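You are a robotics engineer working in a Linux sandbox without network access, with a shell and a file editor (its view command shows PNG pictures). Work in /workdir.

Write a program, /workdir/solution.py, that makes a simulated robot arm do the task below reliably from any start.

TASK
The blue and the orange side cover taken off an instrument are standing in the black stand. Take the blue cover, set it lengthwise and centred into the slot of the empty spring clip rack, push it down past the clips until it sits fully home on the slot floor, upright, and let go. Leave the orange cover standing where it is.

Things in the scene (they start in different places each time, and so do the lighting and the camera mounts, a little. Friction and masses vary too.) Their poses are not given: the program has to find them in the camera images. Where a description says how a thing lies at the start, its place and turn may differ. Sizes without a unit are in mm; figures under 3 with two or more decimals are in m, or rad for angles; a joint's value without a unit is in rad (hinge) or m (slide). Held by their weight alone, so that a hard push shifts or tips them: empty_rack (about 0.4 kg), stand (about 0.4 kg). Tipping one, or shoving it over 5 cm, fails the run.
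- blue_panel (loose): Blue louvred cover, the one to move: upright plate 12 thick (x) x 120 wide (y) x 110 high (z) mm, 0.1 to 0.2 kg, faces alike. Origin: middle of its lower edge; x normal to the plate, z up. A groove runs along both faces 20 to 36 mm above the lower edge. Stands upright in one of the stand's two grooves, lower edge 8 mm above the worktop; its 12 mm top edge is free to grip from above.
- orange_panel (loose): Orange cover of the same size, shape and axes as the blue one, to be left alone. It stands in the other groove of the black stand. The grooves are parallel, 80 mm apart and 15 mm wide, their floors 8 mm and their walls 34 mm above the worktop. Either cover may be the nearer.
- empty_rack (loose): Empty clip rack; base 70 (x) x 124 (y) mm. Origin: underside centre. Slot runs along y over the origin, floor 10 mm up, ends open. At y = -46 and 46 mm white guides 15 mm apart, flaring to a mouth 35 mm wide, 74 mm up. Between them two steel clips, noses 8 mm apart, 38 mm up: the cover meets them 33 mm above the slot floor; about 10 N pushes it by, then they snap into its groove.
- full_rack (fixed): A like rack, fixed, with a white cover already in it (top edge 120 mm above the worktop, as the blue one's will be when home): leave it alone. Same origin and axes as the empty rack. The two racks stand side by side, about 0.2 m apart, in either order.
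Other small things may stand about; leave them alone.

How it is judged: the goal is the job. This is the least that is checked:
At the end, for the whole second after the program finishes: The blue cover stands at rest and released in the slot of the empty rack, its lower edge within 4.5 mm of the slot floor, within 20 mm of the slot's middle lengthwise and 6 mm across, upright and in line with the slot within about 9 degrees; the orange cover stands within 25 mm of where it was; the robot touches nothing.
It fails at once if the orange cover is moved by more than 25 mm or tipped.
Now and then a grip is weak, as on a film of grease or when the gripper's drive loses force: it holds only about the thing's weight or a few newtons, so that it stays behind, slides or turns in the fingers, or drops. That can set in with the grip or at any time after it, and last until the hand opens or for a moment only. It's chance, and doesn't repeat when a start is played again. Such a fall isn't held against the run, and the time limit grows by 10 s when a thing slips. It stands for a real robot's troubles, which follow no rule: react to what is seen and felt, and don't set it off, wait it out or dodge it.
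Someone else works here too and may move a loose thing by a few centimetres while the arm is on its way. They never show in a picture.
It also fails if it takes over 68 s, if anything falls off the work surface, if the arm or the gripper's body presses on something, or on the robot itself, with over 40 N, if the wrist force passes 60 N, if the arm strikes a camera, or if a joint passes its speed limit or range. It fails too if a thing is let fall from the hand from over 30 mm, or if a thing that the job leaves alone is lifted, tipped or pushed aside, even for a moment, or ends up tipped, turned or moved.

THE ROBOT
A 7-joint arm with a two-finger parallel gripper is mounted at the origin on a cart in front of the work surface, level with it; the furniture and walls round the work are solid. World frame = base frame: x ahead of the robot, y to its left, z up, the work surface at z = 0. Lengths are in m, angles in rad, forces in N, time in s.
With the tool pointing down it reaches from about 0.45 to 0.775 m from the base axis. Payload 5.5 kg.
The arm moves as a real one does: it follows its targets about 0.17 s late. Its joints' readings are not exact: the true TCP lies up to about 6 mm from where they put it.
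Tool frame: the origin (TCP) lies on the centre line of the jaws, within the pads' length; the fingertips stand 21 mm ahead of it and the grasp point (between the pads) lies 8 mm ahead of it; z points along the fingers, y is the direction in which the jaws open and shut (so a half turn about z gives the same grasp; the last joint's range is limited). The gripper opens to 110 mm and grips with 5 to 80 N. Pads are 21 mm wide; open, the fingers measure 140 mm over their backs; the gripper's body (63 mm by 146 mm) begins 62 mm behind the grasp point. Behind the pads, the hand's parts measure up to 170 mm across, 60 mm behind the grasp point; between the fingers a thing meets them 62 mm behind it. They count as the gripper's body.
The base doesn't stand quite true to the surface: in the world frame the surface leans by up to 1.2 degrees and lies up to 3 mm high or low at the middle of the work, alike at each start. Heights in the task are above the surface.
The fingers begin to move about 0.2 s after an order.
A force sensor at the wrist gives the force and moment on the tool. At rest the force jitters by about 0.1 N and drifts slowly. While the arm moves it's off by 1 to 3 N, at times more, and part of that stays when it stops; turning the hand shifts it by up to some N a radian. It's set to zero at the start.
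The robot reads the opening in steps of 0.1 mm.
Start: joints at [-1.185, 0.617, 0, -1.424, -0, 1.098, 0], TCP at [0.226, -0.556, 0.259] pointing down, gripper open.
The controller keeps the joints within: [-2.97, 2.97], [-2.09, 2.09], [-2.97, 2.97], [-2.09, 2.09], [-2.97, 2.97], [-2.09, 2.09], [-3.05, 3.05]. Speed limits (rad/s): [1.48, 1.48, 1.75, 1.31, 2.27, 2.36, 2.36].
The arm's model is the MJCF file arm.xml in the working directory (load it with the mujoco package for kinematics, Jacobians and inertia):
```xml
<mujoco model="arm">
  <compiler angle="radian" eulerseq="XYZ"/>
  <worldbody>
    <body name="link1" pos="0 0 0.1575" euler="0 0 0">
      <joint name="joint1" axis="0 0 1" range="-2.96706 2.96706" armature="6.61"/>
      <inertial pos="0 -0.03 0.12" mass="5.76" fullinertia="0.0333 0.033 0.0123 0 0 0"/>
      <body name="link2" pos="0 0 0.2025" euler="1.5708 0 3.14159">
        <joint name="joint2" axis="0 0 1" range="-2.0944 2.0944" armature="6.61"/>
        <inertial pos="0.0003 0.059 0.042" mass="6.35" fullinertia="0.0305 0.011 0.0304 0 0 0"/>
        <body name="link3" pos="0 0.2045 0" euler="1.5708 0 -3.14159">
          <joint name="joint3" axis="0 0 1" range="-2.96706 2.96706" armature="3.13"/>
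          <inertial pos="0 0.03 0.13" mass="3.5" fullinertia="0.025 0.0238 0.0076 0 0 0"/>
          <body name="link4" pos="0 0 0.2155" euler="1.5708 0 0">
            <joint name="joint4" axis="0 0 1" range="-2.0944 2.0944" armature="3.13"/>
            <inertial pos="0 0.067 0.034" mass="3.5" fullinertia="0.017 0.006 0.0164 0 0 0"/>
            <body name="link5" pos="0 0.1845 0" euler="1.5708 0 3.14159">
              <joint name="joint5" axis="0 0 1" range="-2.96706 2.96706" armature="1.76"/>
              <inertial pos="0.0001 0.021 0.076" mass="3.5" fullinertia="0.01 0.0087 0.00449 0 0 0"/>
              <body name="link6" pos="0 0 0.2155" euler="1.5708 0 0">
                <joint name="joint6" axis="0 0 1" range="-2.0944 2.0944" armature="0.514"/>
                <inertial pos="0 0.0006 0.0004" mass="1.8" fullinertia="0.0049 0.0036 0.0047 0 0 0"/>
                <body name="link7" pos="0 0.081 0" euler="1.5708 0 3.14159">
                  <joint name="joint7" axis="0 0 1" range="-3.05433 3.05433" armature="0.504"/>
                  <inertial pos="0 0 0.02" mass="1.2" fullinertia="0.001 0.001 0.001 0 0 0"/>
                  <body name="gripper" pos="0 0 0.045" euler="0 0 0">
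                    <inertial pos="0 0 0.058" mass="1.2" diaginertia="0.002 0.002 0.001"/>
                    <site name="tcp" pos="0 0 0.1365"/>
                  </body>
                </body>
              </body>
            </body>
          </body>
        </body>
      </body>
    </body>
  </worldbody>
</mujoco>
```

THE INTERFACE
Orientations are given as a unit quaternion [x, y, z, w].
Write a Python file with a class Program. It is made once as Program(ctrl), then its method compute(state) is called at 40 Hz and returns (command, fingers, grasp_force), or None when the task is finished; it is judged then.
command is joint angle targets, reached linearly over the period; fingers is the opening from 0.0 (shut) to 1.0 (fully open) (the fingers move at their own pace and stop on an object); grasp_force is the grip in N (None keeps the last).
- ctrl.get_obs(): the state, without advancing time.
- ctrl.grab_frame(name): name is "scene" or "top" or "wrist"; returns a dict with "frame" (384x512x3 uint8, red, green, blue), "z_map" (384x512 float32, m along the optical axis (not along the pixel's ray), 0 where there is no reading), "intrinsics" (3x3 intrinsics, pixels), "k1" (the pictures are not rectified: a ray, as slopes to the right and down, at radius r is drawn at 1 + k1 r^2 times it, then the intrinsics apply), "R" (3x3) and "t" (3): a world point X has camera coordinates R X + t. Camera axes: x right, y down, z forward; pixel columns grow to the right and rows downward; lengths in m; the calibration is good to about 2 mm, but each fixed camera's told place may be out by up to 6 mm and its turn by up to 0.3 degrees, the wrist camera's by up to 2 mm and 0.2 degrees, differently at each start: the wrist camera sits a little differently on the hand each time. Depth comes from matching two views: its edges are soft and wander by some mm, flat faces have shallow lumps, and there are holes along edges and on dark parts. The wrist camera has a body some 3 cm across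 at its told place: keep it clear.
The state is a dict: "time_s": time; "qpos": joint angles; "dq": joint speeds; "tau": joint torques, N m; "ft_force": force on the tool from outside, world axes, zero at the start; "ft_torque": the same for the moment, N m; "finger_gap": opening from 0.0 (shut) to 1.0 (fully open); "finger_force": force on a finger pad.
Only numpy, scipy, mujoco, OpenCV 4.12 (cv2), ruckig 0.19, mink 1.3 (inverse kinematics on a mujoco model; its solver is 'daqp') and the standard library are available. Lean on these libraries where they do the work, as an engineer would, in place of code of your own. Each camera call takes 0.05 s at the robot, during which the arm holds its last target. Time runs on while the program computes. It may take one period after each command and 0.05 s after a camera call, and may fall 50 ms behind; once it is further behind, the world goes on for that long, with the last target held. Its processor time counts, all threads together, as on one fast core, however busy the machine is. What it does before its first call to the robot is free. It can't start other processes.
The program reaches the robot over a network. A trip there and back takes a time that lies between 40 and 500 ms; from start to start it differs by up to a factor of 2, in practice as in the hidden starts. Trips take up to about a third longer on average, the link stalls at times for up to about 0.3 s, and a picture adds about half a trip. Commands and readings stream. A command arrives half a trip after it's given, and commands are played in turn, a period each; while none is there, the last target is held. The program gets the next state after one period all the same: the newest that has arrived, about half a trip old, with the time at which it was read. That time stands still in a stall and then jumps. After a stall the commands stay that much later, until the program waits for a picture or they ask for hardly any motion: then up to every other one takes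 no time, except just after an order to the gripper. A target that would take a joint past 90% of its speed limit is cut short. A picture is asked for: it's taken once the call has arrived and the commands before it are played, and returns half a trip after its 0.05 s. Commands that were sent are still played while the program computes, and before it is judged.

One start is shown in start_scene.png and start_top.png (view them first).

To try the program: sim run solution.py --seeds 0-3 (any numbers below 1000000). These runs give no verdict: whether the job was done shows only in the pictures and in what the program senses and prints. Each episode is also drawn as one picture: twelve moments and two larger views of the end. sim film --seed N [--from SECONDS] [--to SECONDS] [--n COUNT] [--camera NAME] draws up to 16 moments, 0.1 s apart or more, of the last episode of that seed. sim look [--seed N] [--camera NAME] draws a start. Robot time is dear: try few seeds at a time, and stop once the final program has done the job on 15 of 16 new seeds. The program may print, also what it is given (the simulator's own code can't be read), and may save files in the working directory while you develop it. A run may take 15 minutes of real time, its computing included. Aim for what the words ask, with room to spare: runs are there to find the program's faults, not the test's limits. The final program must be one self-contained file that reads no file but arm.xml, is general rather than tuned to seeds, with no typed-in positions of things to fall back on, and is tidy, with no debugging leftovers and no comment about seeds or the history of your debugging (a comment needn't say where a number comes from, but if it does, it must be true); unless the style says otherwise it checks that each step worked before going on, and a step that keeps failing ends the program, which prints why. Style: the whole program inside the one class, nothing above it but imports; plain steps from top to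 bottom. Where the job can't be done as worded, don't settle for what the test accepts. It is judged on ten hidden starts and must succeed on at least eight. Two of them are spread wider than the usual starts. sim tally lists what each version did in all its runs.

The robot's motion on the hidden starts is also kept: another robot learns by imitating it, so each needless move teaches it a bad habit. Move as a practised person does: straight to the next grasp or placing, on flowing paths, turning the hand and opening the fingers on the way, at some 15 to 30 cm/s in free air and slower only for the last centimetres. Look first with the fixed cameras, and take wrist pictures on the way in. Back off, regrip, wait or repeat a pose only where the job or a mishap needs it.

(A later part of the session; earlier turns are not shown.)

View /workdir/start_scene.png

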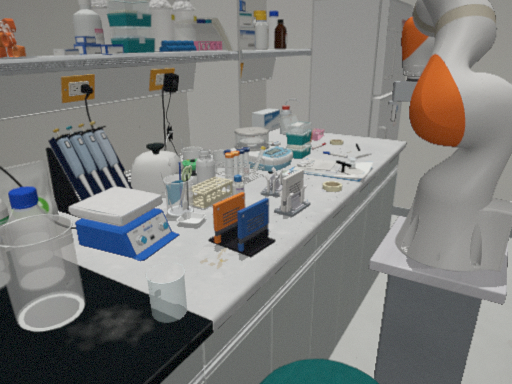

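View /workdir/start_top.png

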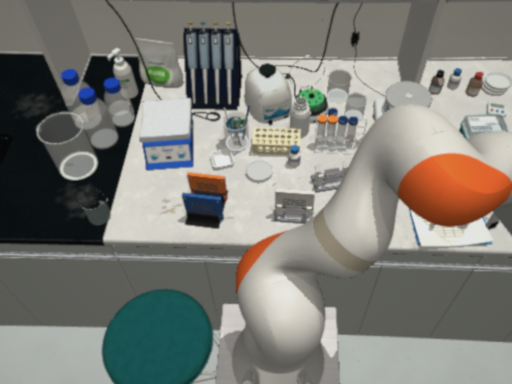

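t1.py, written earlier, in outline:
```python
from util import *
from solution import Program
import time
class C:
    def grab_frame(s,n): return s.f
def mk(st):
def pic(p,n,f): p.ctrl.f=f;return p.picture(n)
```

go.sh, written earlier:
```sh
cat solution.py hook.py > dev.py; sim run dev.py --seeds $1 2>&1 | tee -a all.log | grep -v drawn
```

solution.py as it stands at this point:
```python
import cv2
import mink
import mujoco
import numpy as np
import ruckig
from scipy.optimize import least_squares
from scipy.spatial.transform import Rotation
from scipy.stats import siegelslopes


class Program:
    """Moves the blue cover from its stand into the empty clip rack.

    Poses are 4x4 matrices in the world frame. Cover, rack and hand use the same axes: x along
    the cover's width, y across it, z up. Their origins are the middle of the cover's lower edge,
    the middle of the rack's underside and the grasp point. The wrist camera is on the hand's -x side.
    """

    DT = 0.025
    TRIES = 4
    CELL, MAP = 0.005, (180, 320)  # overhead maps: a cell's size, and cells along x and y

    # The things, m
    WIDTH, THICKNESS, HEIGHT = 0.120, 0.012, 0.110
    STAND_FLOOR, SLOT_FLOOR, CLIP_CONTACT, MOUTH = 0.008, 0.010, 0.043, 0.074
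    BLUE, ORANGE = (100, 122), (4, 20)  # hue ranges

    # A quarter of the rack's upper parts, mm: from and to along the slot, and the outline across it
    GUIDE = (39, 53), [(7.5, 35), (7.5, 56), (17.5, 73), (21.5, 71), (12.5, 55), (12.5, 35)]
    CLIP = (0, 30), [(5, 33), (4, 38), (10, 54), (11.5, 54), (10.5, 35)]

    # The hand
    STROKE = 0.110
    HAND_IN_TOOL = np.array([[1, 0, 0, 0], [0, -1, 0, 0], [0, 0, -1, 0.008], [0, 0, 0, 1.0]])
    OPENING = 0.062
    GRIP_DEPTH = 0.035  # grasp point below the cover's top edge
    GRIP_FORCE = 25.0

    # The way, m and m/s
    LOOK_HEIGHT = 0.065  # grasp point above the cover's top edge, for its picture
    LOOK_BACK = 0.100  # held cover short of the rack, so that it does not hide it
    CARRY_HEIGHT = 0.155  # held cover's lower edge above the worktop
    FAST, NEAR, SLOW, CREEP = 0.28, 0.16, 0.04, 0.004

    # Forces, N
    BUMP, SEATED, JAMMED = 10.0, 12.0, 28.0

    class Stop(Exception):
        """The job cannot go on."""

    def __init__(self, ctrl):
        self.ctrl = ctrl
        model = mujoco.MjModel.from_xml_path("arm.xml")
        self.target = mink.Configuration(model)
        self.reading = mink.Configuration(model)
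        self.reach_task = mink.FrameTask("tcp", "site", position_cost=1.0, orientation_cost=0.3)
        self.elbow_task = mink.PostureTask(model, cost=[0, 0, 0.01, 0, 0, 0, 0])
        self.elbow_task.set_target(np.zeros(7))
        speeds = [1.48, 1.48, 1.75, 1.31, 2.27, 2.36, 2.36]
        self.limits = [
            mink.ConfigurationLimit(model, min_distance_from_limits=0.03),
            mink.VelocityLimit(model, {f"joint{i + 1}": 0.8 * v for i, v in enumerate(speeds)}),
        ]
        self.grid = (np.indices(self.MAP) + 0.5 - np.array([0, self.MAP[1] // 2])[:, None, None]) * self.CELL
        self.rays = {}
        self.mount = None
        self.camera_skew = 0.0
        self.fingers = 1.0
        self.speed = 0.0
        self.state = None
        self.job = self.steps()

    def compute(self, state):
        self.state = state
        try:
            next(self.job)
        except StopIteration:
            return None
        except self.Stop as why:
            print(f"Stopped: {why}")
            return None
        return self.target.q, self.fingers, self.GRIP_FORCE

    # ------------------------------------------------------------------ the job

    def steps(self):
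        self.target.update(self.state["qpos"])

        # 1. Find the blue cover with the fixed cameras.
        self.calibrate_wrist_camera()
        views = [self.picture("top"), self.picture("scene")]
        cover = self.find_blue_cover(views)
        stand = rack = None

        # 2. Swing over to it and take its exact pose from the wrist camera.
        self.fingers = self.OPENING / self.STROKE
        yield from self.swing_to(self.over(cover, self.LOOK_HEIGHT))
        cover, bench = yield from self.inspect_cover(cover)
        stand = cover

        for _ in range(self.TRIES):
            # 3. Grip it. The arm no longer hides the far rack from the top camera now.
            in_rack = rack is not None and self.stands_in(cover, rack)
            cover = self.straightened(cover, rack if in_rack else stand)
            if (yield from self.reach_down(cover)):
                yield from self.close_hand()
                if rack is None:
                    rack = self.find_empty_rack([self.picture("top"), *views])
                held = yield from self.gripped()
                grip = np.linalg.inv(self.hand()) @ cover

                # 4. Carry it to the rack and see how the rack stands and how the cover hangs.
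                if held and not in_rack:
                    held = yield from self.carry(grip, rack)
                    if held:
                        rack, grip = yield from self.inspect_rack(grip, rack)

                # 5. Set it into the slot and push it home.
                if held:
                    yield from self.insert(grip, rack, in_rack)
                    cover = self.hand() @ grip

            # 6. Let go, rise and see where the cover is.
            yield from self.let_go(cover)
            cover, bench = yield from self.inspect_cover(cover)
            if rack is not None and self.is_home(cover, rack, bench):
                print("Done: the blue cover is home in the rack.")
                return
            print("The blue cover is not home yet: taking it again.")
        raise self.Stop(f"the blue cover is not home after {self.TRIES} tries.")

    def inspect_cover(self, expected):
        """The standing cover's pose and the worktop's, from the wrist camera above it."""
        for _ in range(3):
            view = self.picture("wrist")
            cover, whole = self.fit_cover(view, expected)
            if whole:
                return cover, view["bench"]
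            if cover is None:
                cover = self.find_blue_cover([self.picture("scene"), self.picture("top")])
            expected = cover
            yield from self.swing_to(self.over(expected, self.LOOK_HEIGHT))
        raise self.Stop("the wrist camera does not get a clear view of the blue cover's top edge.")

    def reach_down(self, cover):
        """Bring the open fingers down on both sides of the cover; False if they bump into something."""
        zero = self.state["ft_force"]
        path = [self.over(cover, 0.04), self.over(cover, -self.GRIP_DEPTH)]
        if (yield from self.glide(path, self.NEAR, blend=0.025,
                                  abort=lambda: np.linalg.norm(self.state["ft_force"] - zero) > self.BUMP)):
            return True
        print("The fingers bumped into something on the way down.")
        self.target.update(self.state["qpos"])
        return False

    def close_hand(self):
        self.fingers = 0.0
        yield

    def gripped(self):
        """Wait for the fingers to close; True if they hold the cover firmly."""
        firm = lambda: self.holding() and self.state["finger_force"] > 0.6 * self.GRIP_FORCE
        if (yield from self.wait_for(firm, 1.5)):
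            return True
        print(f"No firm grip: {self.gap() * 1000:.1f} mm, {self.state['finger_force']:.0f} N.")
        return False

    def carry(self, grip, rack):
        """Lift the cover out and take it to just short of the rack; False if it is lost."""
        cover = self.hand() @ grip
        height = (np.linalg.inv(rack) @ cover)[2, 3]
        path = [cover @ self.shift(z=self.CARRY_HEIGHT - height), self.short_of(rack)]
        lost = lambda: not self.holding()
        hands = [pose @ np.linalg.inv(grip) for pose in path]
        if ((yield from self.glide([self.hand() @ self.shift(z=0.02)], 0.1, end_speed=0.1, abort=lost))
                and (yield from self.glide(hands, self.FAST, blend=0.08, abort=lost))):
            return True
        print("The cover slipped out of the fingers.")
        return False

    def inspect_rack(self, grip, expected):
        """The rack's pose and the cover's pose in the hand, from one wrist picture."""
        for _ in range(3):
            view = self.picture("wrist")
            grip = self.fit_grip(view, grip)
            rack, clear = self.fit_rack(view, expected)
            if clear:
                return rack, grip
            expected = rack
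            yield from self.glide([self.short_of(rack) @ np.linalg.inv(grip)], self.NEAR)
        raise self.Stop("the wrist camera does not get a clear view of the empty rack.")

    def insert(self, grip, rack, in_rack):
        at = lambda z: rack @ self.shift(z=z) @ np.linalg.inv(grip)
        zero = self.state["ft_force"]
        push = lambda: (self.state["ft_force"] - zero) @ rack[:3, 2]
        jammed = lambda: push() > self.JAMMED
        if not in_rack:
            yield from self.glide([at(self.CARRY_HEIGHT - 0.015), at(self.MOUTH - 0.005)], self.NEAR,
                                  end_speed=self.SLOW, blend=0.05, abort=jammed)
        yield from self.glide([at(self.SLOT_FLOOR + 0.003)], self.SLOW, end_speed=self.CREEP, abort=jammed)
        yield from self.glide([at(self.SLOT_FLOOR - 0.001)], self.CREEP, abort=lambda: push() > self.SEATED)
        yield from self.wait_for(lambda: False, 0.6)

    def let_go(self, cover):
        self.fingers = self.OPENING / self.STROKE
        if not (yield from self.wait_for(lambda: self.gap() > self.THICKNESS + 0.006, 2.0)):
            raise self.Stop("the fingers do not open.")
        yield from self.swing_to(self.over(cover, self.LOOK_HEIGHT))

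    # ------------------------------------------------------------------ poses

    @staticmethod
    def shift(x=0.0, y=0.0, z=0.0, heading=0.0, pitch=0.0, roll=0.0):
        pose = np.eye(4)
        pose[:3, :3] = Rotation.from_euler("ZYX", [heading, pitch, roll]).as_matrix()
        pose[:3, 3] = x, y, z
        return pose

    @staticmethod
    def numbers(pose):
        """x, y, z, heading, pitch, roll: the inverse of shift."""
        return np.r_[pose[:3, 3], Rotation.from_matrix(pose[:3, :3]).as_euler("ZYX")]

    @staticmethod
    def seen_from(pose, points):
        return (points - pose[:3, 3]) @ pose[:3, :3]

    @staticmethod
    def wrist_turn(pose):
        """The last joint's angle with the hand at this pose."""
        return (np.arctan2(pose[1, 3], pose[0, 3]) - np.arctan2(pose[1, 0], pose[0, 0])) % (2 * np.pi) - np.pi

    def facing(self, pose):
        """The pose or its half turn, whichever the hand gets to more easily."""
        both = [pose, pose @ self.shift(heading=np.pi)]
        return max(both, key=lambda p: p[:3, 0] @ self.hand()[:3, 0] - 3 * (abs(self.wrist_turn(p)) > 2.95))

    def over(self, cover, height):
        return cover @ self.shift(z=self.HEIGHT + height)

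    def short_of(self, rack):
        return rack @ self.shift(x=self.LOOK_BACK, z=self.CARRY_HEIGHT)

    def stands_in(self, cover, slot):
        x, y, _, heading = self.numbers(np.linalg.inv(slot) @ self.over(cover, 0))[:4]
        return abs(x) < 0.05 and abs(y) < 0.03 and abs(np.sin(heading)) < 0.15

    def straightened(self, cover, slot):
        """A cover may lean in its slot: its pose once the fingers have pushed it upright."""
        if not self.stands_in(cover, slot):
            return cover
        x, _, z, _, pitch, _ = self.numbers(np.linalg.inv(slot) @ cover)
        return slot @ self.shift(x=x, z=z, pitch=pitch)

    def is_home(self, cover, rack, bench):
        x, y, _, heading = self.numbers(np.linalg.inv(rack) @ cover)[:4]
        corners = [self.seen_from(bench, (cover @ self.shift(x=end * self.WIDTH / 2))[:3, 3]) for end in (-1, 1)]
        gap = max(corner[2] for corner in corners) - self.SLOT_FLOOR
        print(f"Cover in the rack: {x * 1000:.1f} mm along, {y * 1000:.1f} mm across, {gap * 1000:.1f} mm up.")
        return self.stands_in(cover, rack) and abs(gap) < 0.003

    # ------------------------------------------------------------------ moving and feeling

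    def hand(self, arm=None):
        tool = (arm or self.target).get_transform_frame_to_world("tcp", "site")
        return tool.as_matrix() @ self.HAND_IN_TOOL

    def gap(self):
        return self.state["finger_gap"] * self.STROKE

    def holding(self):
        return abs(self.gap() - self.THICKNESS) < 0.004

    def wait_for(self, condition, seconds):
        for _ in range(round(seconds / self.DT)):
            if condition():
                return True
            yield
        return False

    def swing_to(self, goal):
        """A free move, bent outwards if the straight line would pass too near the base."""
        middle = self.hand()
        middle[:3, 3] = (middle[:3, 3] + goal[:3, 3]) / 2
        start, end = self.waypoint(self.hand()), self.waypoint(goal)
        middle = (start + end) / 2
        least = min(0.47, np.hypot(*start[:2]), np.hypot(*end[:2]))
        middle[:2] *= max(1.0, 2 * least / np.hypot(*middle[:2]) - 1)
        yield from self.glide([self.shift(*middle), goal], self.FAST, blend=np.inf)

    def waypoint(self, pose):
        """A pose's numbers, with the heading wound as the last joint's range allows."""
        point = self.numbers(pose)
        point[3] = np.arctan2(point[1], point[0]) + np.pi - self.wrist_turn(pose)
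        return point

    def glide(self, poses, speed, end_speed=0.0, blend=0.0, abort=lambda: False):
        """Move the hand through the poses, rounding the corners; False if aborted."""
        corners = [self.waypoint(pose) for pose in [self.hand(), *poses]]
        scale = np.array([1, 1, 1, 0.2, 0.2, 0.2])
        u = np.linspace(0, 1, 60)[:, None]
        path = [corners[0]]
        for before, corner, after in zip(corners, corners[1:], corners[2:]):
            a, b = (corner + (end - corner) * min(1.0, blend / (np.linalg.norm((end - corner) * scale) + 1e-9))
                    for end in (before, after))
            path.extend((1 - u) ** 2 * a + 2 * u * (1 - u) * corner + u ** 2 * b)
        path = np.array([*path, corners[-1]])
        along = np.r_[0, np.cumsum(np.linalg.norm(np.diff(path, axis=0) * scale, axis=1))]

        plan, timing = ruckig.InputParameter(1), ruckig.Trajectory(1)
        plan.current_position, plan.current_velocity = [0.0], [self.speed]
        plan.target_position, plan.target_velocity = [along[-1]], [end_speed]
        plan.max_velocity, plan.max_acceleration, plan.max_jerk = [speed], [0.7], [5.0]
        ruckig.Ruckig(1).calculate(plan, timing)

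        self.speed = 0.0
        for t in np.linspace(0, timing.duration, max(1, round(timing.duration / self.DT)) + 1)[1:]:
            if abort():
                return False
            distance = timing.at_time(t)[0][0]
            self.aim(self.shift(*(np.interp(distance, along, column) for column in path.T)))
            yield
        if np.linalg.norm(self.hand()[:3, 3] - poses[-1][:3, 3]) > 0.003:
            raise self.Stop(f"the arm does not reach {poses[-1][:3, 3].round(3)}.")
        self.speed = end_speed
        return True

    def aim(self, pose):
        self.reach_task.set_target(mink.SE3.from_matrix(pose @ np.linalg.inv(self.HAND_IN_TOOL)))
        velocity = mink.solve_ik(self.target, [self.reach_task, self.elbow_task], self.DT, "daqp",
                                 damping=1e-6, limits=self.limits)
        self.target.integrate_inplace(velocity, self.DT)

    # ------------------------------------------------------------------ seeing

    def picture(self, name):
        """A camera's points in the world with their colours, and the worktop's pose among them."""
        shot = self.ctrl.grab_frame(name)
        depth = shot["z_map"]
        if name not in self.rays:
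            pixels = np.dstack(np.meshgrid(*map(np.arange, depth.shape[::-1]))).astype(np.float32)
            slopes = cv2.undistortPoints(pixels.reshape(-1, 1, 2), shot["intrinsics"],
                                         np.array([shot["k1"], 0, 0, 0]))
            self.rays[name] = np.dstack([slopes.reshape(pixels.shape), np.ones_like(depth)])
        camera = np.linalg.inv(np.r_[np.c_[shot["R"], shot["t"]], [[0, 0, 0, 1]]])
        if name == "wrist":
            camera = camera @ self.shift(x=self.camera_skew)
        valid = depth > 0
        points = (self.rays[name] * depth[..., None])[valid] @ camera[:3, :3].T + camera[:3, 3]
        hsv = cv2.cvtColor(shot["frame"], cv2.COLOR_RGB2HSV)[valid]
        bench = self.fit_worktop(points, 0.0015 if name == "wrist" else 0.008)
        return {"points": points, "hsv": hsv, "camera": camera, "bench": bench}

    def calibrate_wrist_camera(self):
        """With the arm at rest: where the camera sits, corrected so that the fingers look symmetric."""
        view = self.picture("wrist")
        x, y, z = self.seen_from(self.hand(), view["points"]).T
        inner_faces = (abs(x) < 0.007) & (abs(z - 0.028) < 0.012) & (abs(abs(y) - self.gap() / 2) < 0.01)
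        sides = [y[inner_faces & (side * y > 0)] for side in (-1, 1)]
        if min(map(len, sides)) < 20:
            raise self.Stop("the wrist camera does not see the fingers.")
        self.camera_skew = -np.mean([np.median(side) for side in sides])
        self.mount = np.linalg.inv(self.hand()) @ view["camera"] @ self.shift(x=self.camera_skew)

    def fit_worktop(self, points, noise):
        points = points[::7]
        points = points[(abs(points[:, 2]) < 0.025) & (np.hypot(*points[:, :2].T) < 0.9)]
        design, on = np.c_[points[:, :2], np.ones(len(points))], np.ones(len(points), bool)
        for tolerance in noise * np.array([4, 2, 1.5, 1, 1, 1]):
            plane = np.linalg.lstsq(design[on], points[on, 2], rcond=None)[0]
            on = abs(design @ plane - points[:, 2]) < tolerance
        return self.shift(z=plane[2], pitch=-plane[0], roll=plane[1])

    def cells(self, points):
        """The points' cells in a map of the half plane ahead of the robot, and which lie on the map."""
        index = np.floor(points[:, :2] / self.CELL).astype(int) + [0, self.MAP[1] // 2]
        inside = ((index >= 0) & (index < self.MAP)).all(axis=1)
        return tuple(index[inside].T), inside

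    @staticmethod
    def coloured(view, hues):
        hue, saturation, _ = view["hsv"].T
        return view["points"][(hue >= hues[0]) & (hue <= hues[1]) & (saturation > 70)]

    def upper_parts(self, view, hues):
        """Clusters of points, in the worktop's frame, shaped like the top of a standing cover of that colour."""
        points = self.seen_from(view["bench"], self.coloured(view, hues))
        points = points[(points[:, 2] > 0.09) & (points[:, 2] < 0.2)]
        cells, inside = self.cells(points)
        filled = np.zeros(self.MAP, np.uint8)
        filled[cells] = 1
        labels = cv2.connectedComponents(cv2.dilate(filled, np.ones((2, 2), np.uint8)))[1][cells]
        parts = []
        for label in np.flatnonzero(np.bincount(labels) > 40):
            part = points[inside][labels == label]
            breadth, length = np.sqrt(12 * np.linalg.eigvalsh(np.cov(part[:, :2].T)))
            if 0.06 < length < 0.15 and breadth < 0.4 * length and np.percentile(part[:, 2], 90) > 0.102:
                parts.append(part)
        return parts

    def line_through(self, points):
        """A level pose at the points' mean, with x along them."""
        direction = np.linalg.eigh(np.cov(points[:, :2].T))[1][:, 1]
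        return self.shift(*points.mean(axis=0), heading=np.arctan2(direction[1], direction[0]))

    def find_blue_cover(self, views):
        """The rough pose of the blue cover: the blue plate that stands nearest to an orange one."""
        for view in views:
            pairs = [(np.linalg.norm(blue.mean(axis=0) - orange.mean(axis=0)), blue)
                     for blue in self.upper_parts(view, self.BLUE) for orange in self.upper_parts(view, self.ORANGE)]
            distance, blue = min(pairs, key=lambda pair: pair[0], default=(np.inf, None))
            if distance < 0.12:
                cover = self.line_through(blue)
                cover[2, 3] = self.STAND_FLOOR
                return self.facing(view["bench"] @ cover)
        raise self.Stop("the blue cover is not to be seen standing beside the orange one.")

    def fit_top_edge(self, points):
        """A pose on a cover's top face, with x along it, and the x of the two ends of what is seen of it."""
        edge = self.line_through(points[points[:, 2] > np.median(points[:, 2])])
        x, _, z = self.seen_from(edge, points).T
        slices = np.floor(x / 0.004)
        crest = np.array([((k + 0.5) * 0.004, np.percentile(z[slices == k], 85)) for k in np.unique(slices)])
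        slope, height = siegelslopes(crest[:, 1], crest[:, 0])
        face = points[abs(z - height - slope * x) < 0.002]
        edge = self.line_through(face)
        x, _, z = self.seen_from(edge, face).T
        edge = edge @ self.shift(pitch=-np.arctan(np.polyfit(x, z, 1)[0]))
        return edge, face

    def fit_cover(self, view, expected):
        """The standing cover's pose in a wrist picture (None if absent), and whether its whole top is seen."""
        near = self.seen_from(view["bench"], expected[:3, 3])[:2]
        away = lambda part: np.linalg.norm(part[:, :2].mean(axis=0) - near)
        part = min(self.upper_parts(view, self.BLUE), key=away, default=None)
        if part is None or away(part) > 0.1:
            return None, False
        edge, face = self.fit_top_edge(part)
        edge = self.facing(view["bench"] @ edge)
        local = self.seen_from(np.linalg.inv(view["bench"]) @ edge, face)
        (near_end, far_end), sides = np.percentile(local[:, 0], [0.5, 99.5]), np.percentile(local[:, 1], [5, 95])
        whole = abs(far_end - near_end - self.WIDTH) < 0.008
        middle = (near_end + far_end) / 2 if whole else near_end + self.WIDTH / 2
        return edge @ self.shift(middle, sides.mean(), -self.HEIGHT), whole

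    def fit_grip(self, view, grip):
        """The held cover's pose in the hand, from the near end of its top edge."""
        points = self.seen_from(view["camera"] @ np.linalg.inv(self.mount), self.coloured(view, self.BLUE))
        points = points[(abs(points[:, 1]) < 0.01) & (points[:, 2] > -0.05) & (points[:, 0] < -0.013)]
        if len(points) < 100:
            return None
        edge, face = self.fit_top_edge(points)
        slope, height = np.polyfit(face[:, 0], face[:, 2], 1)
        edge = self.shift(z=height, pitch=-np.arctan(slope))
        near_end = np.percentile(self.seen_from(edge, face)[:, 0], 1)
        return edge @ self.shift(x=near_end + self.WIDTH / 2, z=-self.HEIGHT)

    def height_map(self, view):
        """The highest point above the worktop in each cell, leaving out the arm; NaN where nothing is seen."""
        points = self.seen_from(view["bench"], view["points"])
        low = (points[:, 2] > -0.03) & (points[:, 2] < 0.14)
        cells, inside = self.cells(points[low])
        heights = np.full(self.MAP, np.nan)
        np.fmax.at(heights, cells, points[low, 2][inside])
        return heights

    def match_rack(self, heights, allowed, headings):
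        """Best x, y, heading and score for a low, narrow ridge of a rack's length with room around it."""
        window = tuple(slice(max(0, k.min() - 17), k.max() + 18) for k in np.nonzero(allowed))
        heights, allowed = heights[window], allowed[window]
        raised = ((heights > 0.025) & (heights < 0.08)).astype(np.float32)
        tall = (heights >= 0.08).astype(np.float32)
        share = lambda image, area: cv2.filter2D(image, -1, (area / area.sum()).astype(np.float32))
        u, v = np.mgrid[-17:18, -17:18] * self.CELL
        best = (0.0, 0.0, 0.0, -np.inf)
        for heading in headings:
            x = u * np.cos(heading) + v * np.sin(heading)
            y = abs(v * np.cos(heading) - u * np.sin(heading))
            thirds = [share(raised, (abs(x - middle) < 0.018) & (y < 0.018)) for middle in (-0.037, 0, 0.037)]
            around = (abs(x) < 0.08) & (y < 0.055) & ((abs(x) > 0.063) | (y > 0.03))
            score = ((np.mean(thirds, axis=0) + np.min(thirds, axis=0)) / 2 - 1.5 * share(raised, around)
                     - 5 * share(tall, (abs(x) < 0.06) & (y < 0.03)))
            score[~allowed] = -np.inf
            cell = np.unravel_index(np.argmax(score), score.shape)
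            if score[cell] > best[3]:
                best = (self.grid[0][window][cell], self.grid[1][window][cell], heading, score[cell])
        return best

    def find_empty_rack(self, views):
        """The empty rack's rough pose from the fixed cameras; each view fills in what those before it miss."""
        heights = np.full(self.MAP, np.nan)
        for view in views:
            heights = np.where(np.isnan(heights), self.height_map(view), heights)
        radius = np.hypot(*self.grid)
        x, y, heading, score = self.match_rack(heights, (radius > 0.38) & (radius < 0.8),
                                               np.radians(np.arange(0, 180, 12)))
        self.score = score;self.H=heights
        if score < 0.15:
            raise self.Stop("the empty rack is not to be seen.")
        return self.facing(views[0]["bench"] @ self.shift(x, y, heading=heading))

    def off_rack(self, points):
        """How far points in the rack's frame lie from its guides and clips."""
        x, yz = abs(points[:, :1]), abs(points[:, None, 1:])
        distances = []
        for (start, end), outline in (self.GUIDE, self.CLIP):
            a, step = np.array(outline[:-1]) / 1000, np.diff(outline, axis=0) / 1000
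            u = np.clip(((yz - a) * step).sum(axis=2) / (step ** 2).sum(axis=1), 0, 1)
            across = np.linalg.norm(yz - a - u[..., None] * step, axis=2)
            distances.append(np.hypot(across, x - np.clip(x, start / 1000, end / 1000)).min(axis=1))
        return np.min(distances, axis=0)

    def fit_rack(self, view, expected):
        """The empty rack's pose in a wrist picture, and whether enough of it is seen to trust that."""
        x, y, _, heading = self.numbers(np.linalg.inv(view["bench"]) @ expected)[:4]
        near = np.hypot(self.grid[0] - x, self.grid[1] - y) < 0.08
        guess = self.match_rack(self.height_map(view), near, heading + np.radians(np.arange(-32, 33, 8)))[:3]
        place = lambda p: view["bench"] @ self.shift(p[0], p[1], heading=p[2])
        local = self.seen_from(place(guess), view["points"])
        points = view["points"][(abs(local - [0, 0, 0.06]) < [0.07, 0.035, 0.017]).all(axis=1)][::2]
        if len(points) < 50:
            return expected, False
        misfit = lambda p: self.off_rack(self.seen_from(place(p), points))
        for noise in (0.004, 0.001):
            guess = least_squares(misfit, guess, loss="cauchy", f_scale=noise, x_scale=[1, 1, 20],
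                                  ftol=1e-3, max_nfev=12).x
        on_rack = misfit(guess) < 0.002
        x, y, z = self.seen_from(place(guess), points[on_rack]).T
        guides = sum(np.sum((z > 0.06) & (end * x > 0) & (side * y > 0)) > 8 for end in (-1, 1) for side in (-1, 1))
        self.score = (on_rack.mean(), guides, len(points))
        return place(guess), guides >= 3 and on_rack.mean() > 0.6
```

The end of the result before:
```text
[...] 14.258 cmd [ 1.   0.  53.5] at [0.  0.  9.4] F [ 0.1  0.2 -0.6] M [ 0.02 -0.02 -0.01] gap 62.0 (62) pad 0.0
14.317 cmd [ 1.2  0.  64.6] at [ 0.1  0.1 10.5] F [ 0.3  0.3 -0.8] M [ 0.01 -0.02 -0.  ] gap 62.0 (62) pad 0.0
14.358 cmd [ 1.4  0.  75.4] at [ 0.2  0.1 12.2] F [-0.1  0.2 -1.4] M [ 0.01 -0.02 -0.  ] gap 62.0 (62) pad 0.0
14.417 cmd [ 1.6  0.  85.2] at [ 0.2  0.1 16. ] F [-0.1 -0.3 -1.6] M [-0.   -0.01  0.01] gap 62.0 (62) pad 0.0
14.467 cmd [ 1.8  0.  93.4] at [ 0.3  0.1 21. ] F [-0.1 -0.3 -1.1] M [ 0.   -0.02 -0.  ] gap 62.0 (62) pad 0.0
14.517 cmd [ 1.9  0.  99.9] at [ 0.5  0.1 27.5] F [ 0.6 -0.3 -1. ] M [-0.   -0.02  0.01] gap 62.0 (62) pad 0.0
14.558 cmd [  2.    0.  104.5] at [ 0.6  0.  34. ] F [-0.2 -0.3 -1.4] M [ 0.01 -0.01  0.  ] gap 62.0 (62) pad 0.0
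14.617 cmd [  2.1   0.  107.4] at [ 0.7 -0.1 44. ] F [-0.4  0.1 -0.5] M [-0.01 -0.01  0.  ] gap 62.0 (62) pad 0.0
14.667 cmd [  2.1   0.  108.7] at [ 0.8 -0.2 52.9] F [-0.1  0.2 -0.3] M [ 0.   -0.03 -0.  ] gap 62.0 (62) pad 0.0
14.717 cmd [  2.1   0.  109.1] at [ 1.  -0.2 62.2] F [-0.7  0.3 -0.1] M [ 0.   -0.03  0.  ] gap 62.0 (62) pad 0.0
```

```bash
cd /workdir; cat > t2.py <<'E'
from t1 import *
D=starts();X=[pickle.load(open(f,'rb')) for f in sorted(glob.glob('data/ex_*'))]
ims=[]
for d in D:
    c,p=mk(d['st']);V=[pic(p,n,d[n]) for n in('top','scene')]
    for x in X:
        if np.allclose(x[0][0][1]['t'],d['top']['t']):
            V=[pic(p,'top',x[0][3][1])]+V;p.find_empty_rack(V)
            row=[]
            for H in [p.height_map(v) for v in V]+[p.H]:
                H=H[70:165,85:200][::-1,::-1];row.append(cv2.resize(hmap(np.nan_to_num(H),0,.12,~np.isnan(H)),None,fx=3,fy=3,interpolation=0))
            ims.append(np.hstack(row))
cv2.imwrite('pics/a.png',np.vstack(ims))
E
python t2.py
```

View /workdir/pics/a.png

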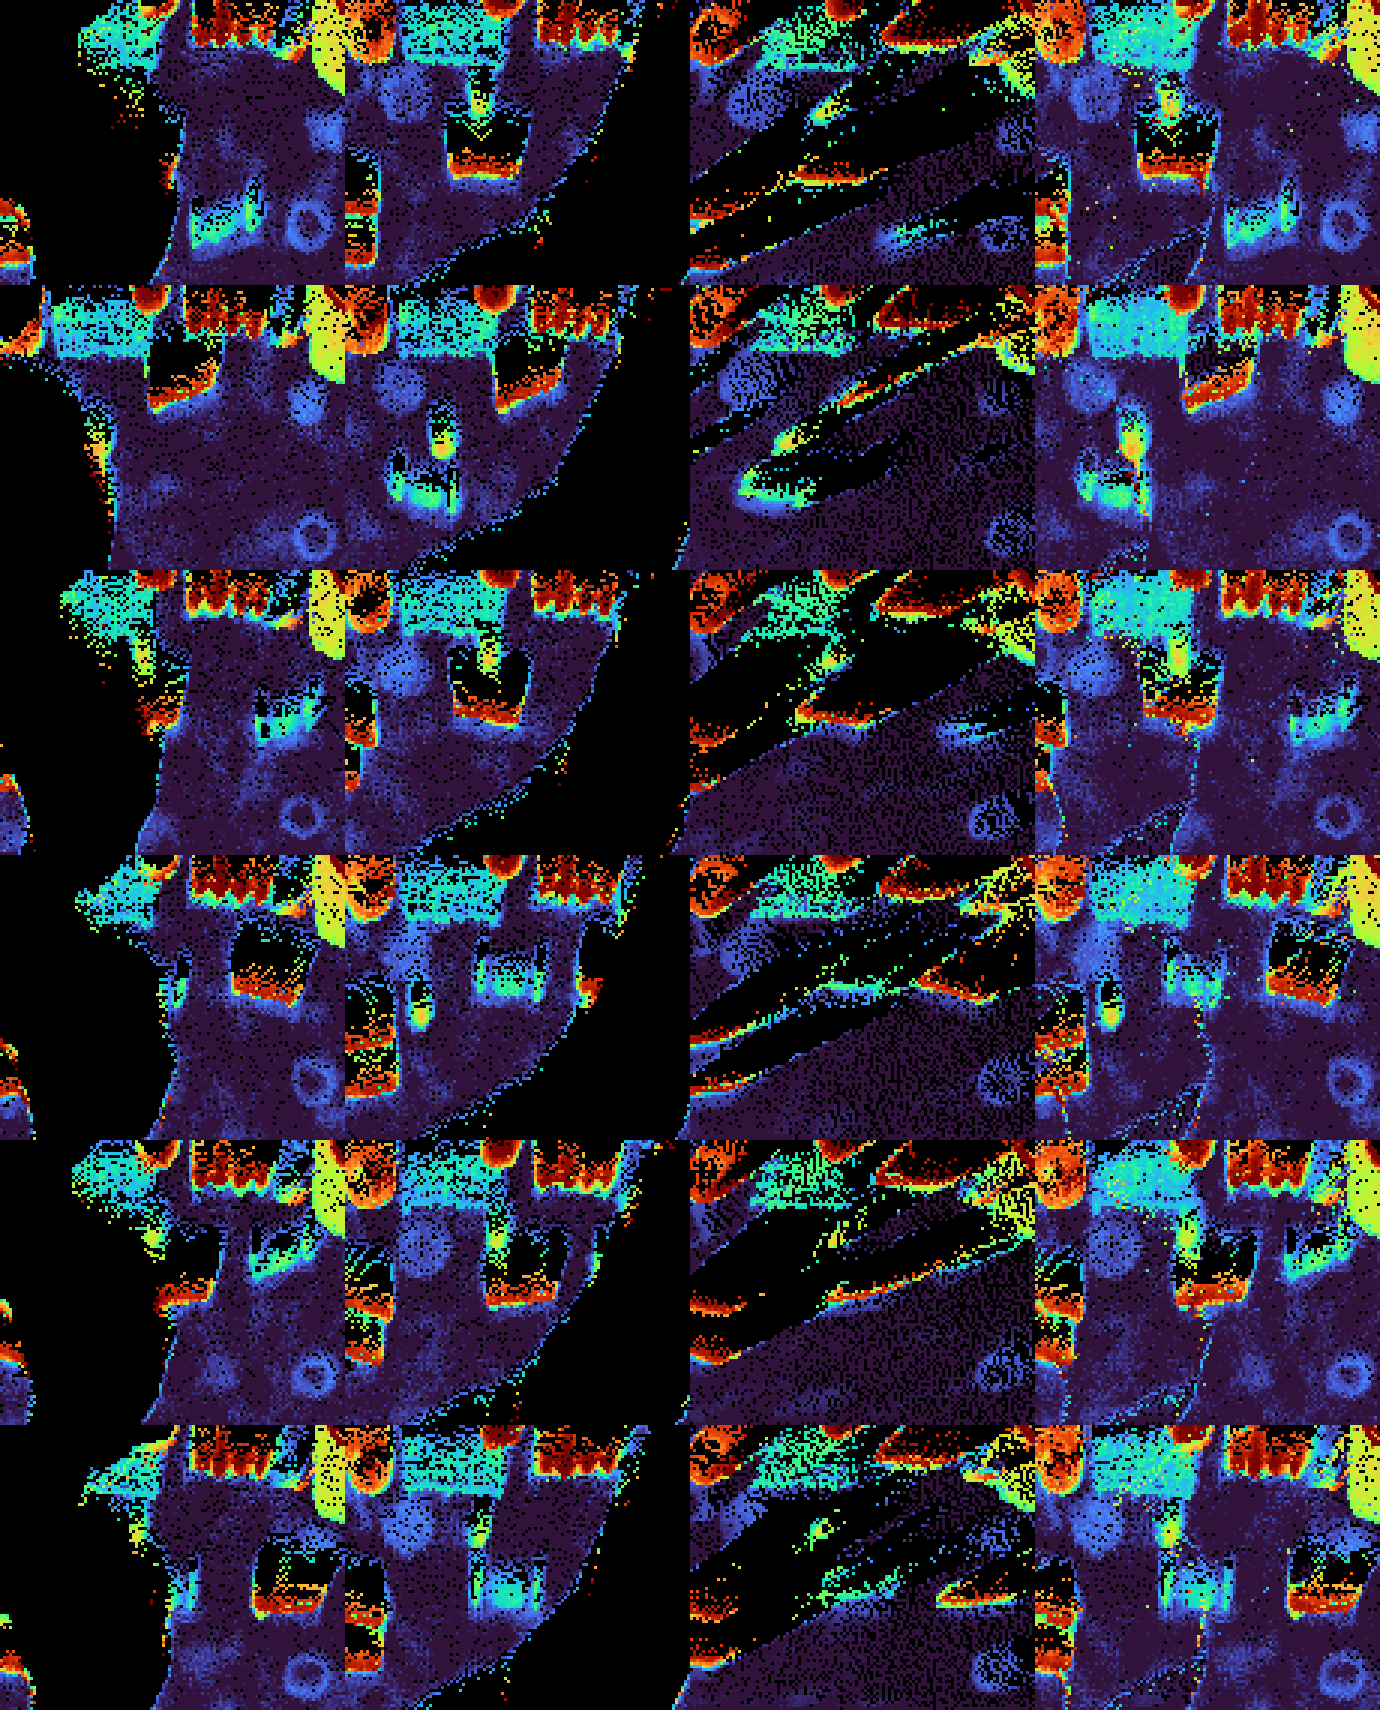

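```bash
cd /workdir; python - <<'E'
s=open('solution.py').read()
def rep(a,b):
    global s
    assert s.count(a)==1,(a,s.count(a));s=s.replace(a,b)
rep('''        valid = depth > 0
        points = (self.rays[name] * depth[..., None])[valid] @ camera[:3, :3].T + camera[:3, 3]
''','''        points = (self.rays[name] * depth[..., None]) @ camera[:3, :3].T + camera[:3, 3]
        valid = depth > 0
        if name != "wrist":  # depth is smeared along the arm's outline
            arm = (valid & (points[..., 2] > 0.3)).astype(np.uint8)
            valid &= cv2.dilate(arm, np.ones((13, 13), np.uint8)) == 0
        points = points[valid]
''')
rep('''        """The highest point above the worktop in each cell, leaving out the arm; NaN where nothing is seen."""
        points = self.seen_from(view["bench"], view["points"])
        low = (points[:, 2] > -0.03) & (points[:, 2] < 0.14)
''','''        """Each cell's highest point above the worktop, NaN where nothing is seen.

        The rack is grey and white, so coloured things are entered as too tall to be it.
        """
        points = self.seen_from(view["bench"], view["points"])
        low = (points[:, 2] > -0.03) & (points[:, 2] < 0.13)
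        points[(view["hsv"][:, 1] > 100) & (view["hsv"][:, 2] > 60) & (points[:, 2] > 0.05), 2] = 0.13
''')
rep("    GRIP_DEPTH = 0.035  # grasp point below the cover's top edge\n    GRIP_FORCE = 25.0\n",
"""    GRIP_DEPTH = 0.032  # grasp point below the cover's top edge

    # The arm is too stiff and its readings too late to stop at a contact, so the grip limits the push:
    # the pads slide on the cover at about twice the grip force.
    GRIP_FORCE, SEATING_GRIP_FORCE = 16.0, 8.0
""")
rep("0.28, 0.16, 0.04, 0.004","0.28, 0.16, 0.05, 0.015")
rep("BUMP, SEATED, JAMMED = 10.0, 12.0, 28.0","BUMP, SEATED, JAMMED = 10.0, 7.0, 22.0")
rep("self.fingers, self.GRIP_FORCE\n","self.fingers, self.grip_force\n")
rep("        self.fingers = 1.0\n","        self.fingers, self.grip_force = 1.0, self.GRIP_FORCE\n")
rep("        self.fingers = 0.0\n","        self.fingers, self.grip_force = 0.0, self.GRIP_FORCE\n")
a=s.index("        if not in_rack:\n            yield from self.glide([at(");b=s.index("    def let_go")
s=s[:a]+'''        if not in_rack:
            yield from self.glide([at(self.CARRY_HEIGHT - 0.015), at(self.MOUTH)], self.NEAR,
                                  end_speed=self.SLOW, blend=0.05, abort=jammed)
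        yield from self.glide([at(0.028)], self.SLOW, end_speed=self.SLOW, abort=jammed)
        self.grip_force = self.SEATING_GRIP_FORCE
        yield from self.glide([at(self.SLOT_FLOOR + 0.002)], self.SLOW, end_speed=self.CREEP, abort=jammed)
        yield from self.glide([at(self.SLOT_FLOOR - 0.002)], self.CREEP, abort=jammed)
        yield from self.wait_for(lambda: push() > self.SEATED, 1.2)

'''+s[b:]
open('solution.py','w').write(s)
E
python t1.py | grep -v " cover\|  rack"; sh go.sh 0-7
```

```text
0 -1.55 [475.9 199.5   5.1  89.8] [467.7 204.4   3.5  89. ] [762.5  72.5  -0.4 180. ] 0.34898376 t 0.32 0.6
     rough rack [ 452.5 -172.5    2.2  108.     0.8    0. ] 0.7262501 2nd [0.4375 0.5675 0.     0.3684]
1 0.51 [507.7 392.1   2.7 118. ] [503.6 401.7   1.  122.9] [477.5  62.5  -1.3  72. ] 0.705722 t 0.4 0.58
     rough rack [477.5  62.5  -1.6  72.    0.5  -0.4] 0.705722 2nd [0.7525 0.0775 0.     0.4064]
2 -1.04 [557.5 201.4  12.9  65.2] [554.8 209.1  -1.1  68.3] [ 692.4 -372.5   14.5   72. ] 0.33920485 t 0.46 0.64
     rough rack [ 572.4 -282.5   10.9  108.     0.9   -0.2] 0.6196673 2nd [ 0.4625 -0.4875  2.9322  0.2684]
3 -0.98 [511.  175.    6.9 100.2] [515.5 189.4   8.8  99.8] [612.5 -72.5   3.9  84. ] 0.61276174 t 0.46 0.6
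     rough rack [607.5 -67.5   3.3  72.    0.9  -0.5] 0.54395926 2nd [ 0.4525 -0.4875  2.5133  0.317 ]
4 -1.45 [462.6 351.9   5.6  84.3] [469.4 367.    6.6  86.3] [ 522.5 -137.5    6.8   84. ] 0.4913094 t 0.45 0.63
5 -0.85 [550.1 174.9  -0.5  76.2] [551.4 185.4  11.   76.2] [752.5  72.5  -6.7 156. ] 0.3229002 t 0.31 0.61
     rough rack [ 627.5 -267.5   -2.3  108.     0.9    0. ] 0.63359326 2nd [ 0.4475 -0.4925  2.7227  0.3159]
6 -1.29 [428.5 196.8   5.8  84.6] [439.8 214.9   9.   85.4] [542.5 -67.5   1.9  84. ] 0.56012416 t 0.46 0.64
     rough rack [547.5 -72.5   2.3  96.    0.9  -0.1] 0.56039226 2nd [ 0.7425 -0.0125  1.885   0.3091]
7 -0.33 [520.6 225.4  14.2  51.8] [518.9 236.5   4.1  54.9] [757.5  82.5  10.7 180. ] 0.34571332 t 0.44 0.64
8 0.47 [513.3 111.7  11.7  51.8] [517.8 120.3   9.3  55.5] [757.5 -27.5   6.   36. ] 0.35648757 t 0.33 0.63
9 -0.08 [408.9 294.    9.1 108.3] [409.2 311.7   7.5 107.5] [ 627.5 -202.5    9.3   96. ] 0.5001146 t 0.31 0.6
10 -1.58 [481.2 150.3   7.5  86.9] [467.1 166.9   8.5  82.1] [ 652.5 -137.5    4.9   84. ] 0.43656322 t 0.34 0.62
11 -1.24 [410.4 183.7   2.9  67.5] [418.2 192.5   5.1  69.1] [ 692.5 -377.4    5.8   84. ] 0.3071075 t 0.34 0.63
seed 0: ran (20.48 s, 0.33 s of it while the program computed)
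  peaks (forces smoothed over 0.04 s; joint_speed as a share of its limit): {'wrist_N': 5.44, 'joint_speed': 0.41}
  printed:
       runs/1799222261_1574.pkl
      [0.0] find_blue_cover [476.8, 200.5, 4.8, 91.4, 0.9, -0.1]  
      [4.4] fit_cover [476.3, 204.3, 8.6, 86.8, 0.2, -0.7] True 
      [5.8] find_empty_rack [447.5, -172.5, 1.9, 108.0, 0.8, 0.2]  0.73
    The cover slipped out of the fingers.
      [8.7] fit_cover [477.2, 205.6, 8.7, 86.9, 0.3, -0.7] True 
    Cover in the rack: 350.3 mm along, -145.0 mm across, -1.9 mm up.
    The blue cover is not home yet: taking it again.
      [12.8] fit_grip [1.2, 0.0, -77.9, 0.0, -0.0, 0.0]  
      [12.8] fit_rack [442.3, -168.4, 4.3, 104.7, 0.7, -0.5] True [  0.86   4.   751.  ]
      [18.7] fit_cover [443.1, -169.3, 14.6, 104.7, 0.8, -0.5] True 
    Cover in the rack: -1.2 mm along, -0.6 mm across, 0.1 mm up.
    Done: the blue cover is home in the rack.
seed 1: ran (15.86 s, 0.34 s of it while the program computed)
  peaks (forces smoothed over 0.04 s; joint_speed as a share of its limit): {'wrist_N': 3.76, 'joint_speed': 0.4}
  printed:
       runs/1799222261_1575.pkl
      [0.0] find_blue_cover [507.2, 391.3, 2.4, 116.1, 0.6, 0.2]  
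      [5.1] fit_cover [514.5, 390.6, 7.3, 121.0, 0.5, -0.2] True 
      [6.5] find_empty_rack [482.5, 67.5, -2.1, 72.0, 0.5, -0.5]  0.7
      [9.2] fit_grip [0.9, 0.0, -78.0, 0.0, -0.0, 0.0]  
      [9.2] fit_rack [479.4, 60.7, 1.6, 75.5, 0.3, -0.7] True [  0.86   4.   857.  ]
      [14.1] fit_cover [479.1, 58.8, 12.0, 75.5, 0.3, -0.7] True 
    Cover in the rack: -2.0 mm along, -0.3 mm across, 0.0 mm up.
    Done: the blue cover is home in the rack.
seed 2: ran (16.32 s, 0.42 s of it while the program computed)
  peaks (forces smoothed over 0.04 s; joint_speed as a share of its limit): {'wrist_N': 15.45, 'joint_speed': 0.39}; upsets: ['empty_rack was moved 19 mm at 11.2 s']
  printed:
       runs/1799222261_1580.pkl
      [0.0] find_blue_cover [558.6, 204.6, 13.4, 62.8, 0.4, -0.9]  
      [4.7] fit_cover [559.2, 204.6, 8.5, 71.7, 0.3, -0.6] True 
      [6.3] find_empty_rack [572.5, -277.5, 10.5, 108.0, 0.8, -0.2]  0.72
      [9.5] fit_grip [1.5, 0.0, -77.9, 0.0, -0.1, 0.0]  
      [9.5] fit_rack [562.9, -275.9, 6.0, 109.5, 0.9, -0.2] True [  0.83   4.   686.  ]
      [14.5] fit_cover [562.2, -277.5, 16.3, 109.5, 0.9, 0.4] True 
    Cover in the rack: -1.4 mm along, 1.2 mm across, 0.3 mm up.
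    Done: the blue cover is home in the rack.
seed 3: ran (20.64 s, 0.43 s of it while the program computed)
  peaks (forces smoothed over 0.04 s; joint_speed as a share of its limit): {'wrist_N': 15.76, 'joint_speed': 0.41}; upsets: ['empty_rack was moved 25 mm at 3.5 s']
  printed:
       runs/1799222261_1581.pkl
      [0.0] find_blue_cover [510.5, 176.6, 6.9, 101.2, 1.1, 0.0]  
      [4.7] fit_cover [519.2, 180.9, 8.6, 99.5, 0.5, -0.5] True 
      [6.2] find_empty_rack [607.5, -62.5, 3.8, 72.0, 0.9, -0.5]  0.55
    The cover slipped out of the fingers.
      [9.5] fit_cover [519.6, 182.8, 8.5, 99.3, 0.5, -0.5] True 
    Cover in the rack: 206.0 mm along, 159.3 mm across, -1.4 mm up.
    The blue cover is not home yet: taking it again.
      [13.5] fit_grip [0.6, 0.0, -77.5, 0.0, 0.0, 0.0]  
      [13.5] fit_rack [596.4, -48.7, 2.3, 82.1, 0.4, -0.8] True [  0.87   3.   704.  ]
      [18.7] fit_cover [596.3, -49.6, 13.7, 82.0, 0.5, -0.8] True 
    Cover in the rack: -0.9 mm along, -0.1 mm across, 0.8 mm up.
    Done: the blue cover is home in the rack.
seed 4: ran (17.97 s, 0.36 s of it while the program computed)
  peaks (forces smoothed over 0.04 s; joint_speed as a share of its limit): {'wrist_N': 17.48, 'joint_speed': 0.4}
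  printed:
       runs/1799222287_1636.pkl
      [0.0] find_blue_cover [550.2, 177.3, -0.4, 74.2, 0.9, -0.4]  
      [4.8] fit_cover [558.2, 179.4, 8.6, 75.4, 0.1, -0.7] False 
      [5.9] fit_cover [557.8, 177.2, 8.5, 75.7, 0.3, -0.7] True 
      [7.5] find_empty_rack [627.5, -272.5, -2.8, 108.0, 0.8, 0.1]  0.64
      [10.6] fit_grip [1.3, 0.0, -78.5, 0.0, -0.1, 0.0]  
      [10.6] fit_rack [632.9, -265.8, 7.1, 108.9, 0.8, -0.4] True [  0.88   4.   771.  ]
      [15.9] fit_cover [632.6, -267.1, 16.5, 109.2, 0.8, 0.2] True 
    Cover in the rack: -1.3 mm along, 0.6 mm across, 1.0 mm up.
    Done: the blue cover is home in the rack.
seed 5: ran (18.09 s, 0.34 s of it while the program computed)
  peaks (forces smoothed over 0.04 s; joint_speed as a share of its limit): {'wrist_N': 17.74, 'joint_speed': 0.43}
  printed:
       runs/1799222288_1639.pkl
      [0.0] find_blue_cover [428.2, 193.3, 6.0, 85.7, 0.8, -0.3]  
      [5.0] fit_cover [437.6, 204.1, 7.7, 81.3, 0.4, -0.6] False 
      [6.1] fit_cover [437.1, 202.3, 7.7, 81.2, 0.3, -0.6] True 
      [7.7] find_empty_rack [542.5, -72.5, 2.0, 96.0, 0.9, -0.1]  0.63
      [10.4] fit_grip [1.7, 0.0, -78.5, 0.0, 0.1, 0.0]  
      [10.4] fit_rack [545.3, -67.4, 3.9, 84.8, 0.5, -0.6] True [  0.87   4.   706.  ]
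      [15.9] fit_cover [545.3, -71.2, 13.5, 84.5, 0.7, -0.6] True 
    Cover in the rack: -3.9 mm along, -0.5 mm across, -0.3 mm up.
    Done: the blue cover is home in the rack.
seed 6: ran (16.3 s, 0.33 s of it while the program computed)
  peaks (forces smoothed over 0.04 s; joint_speed as a share of its limit): {'wrist_N': 16.6, 'joint_speed': 0.4}
  printed:
       runs/1799222302_1655.pkl
      [0.0] find_blue_cover [464.0, 357.3, 5.4, 84.3, 1.0, -0.6]  
      [5.0] fit_cover [468.4, 359.2, 8.1, 86.4, 0.2, -0.6] True 
      [6.5] find_empty_rack [522.5, -137.5, 6.7, 72.0, 0.9, -0.7]  0.64
      [9.6] fit_grip [0.8, 0.0, -77.9, 0.0, -0.1, 0.0]  
      [9.6] fit_rack [520.0, -129.6, 5.1, 73.3, 0.4, -0.8] True [  0.84   4.   723.  ]
      [14.5] fit_cover [519.8, -130.0, 15.6, 73.3, 0.5, -0.8] True 
    Cover in the rack: -0.5 mm along, -0.1 mm across, 0.2 mm up.
    Done: the blue cover is home in the rack.
seed 7: ran (17.08 s, 0.31 s of it while the program computed)
  peaks (forces smoothed over 0.04 s; joint_speed as a share of its limit): {'wrist_N': 17.18, 'joint_speed': 0.43}
  printed:
       runs/1799222302_1658.pkl
      [0.0] find_blue_cover [521.7, 225.9, 13.9, 54.5, 0.3, -0.9]  
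      [4.9] fit_cover [527.9, 228.4, 9.0, 55.4, -0.0, -0.7] True 
      [6.4] find_empty_rack [622.4, -287.5, 13.0, 108.0, 0.8, -0.3]  0.51
      [9.9] fit_grip [1.4, 0.0, -78.1, 0.0, -0.1, 0.0]  
      [9.9] fit_rack [618.9, -288.5, 7.6, 110.7, 0.7, -0.3] True [  0.86   4.   749.  ]
      [15.2] fit_cover [618.7, -289.6, 17.9, 110.9, 0.8, 0.3] True 
    Cover in the rack: -1.1 mm along, 0.5 mm across, 0.6 mm up.
    Done: the blue cover is home in the rack.
8 run
```

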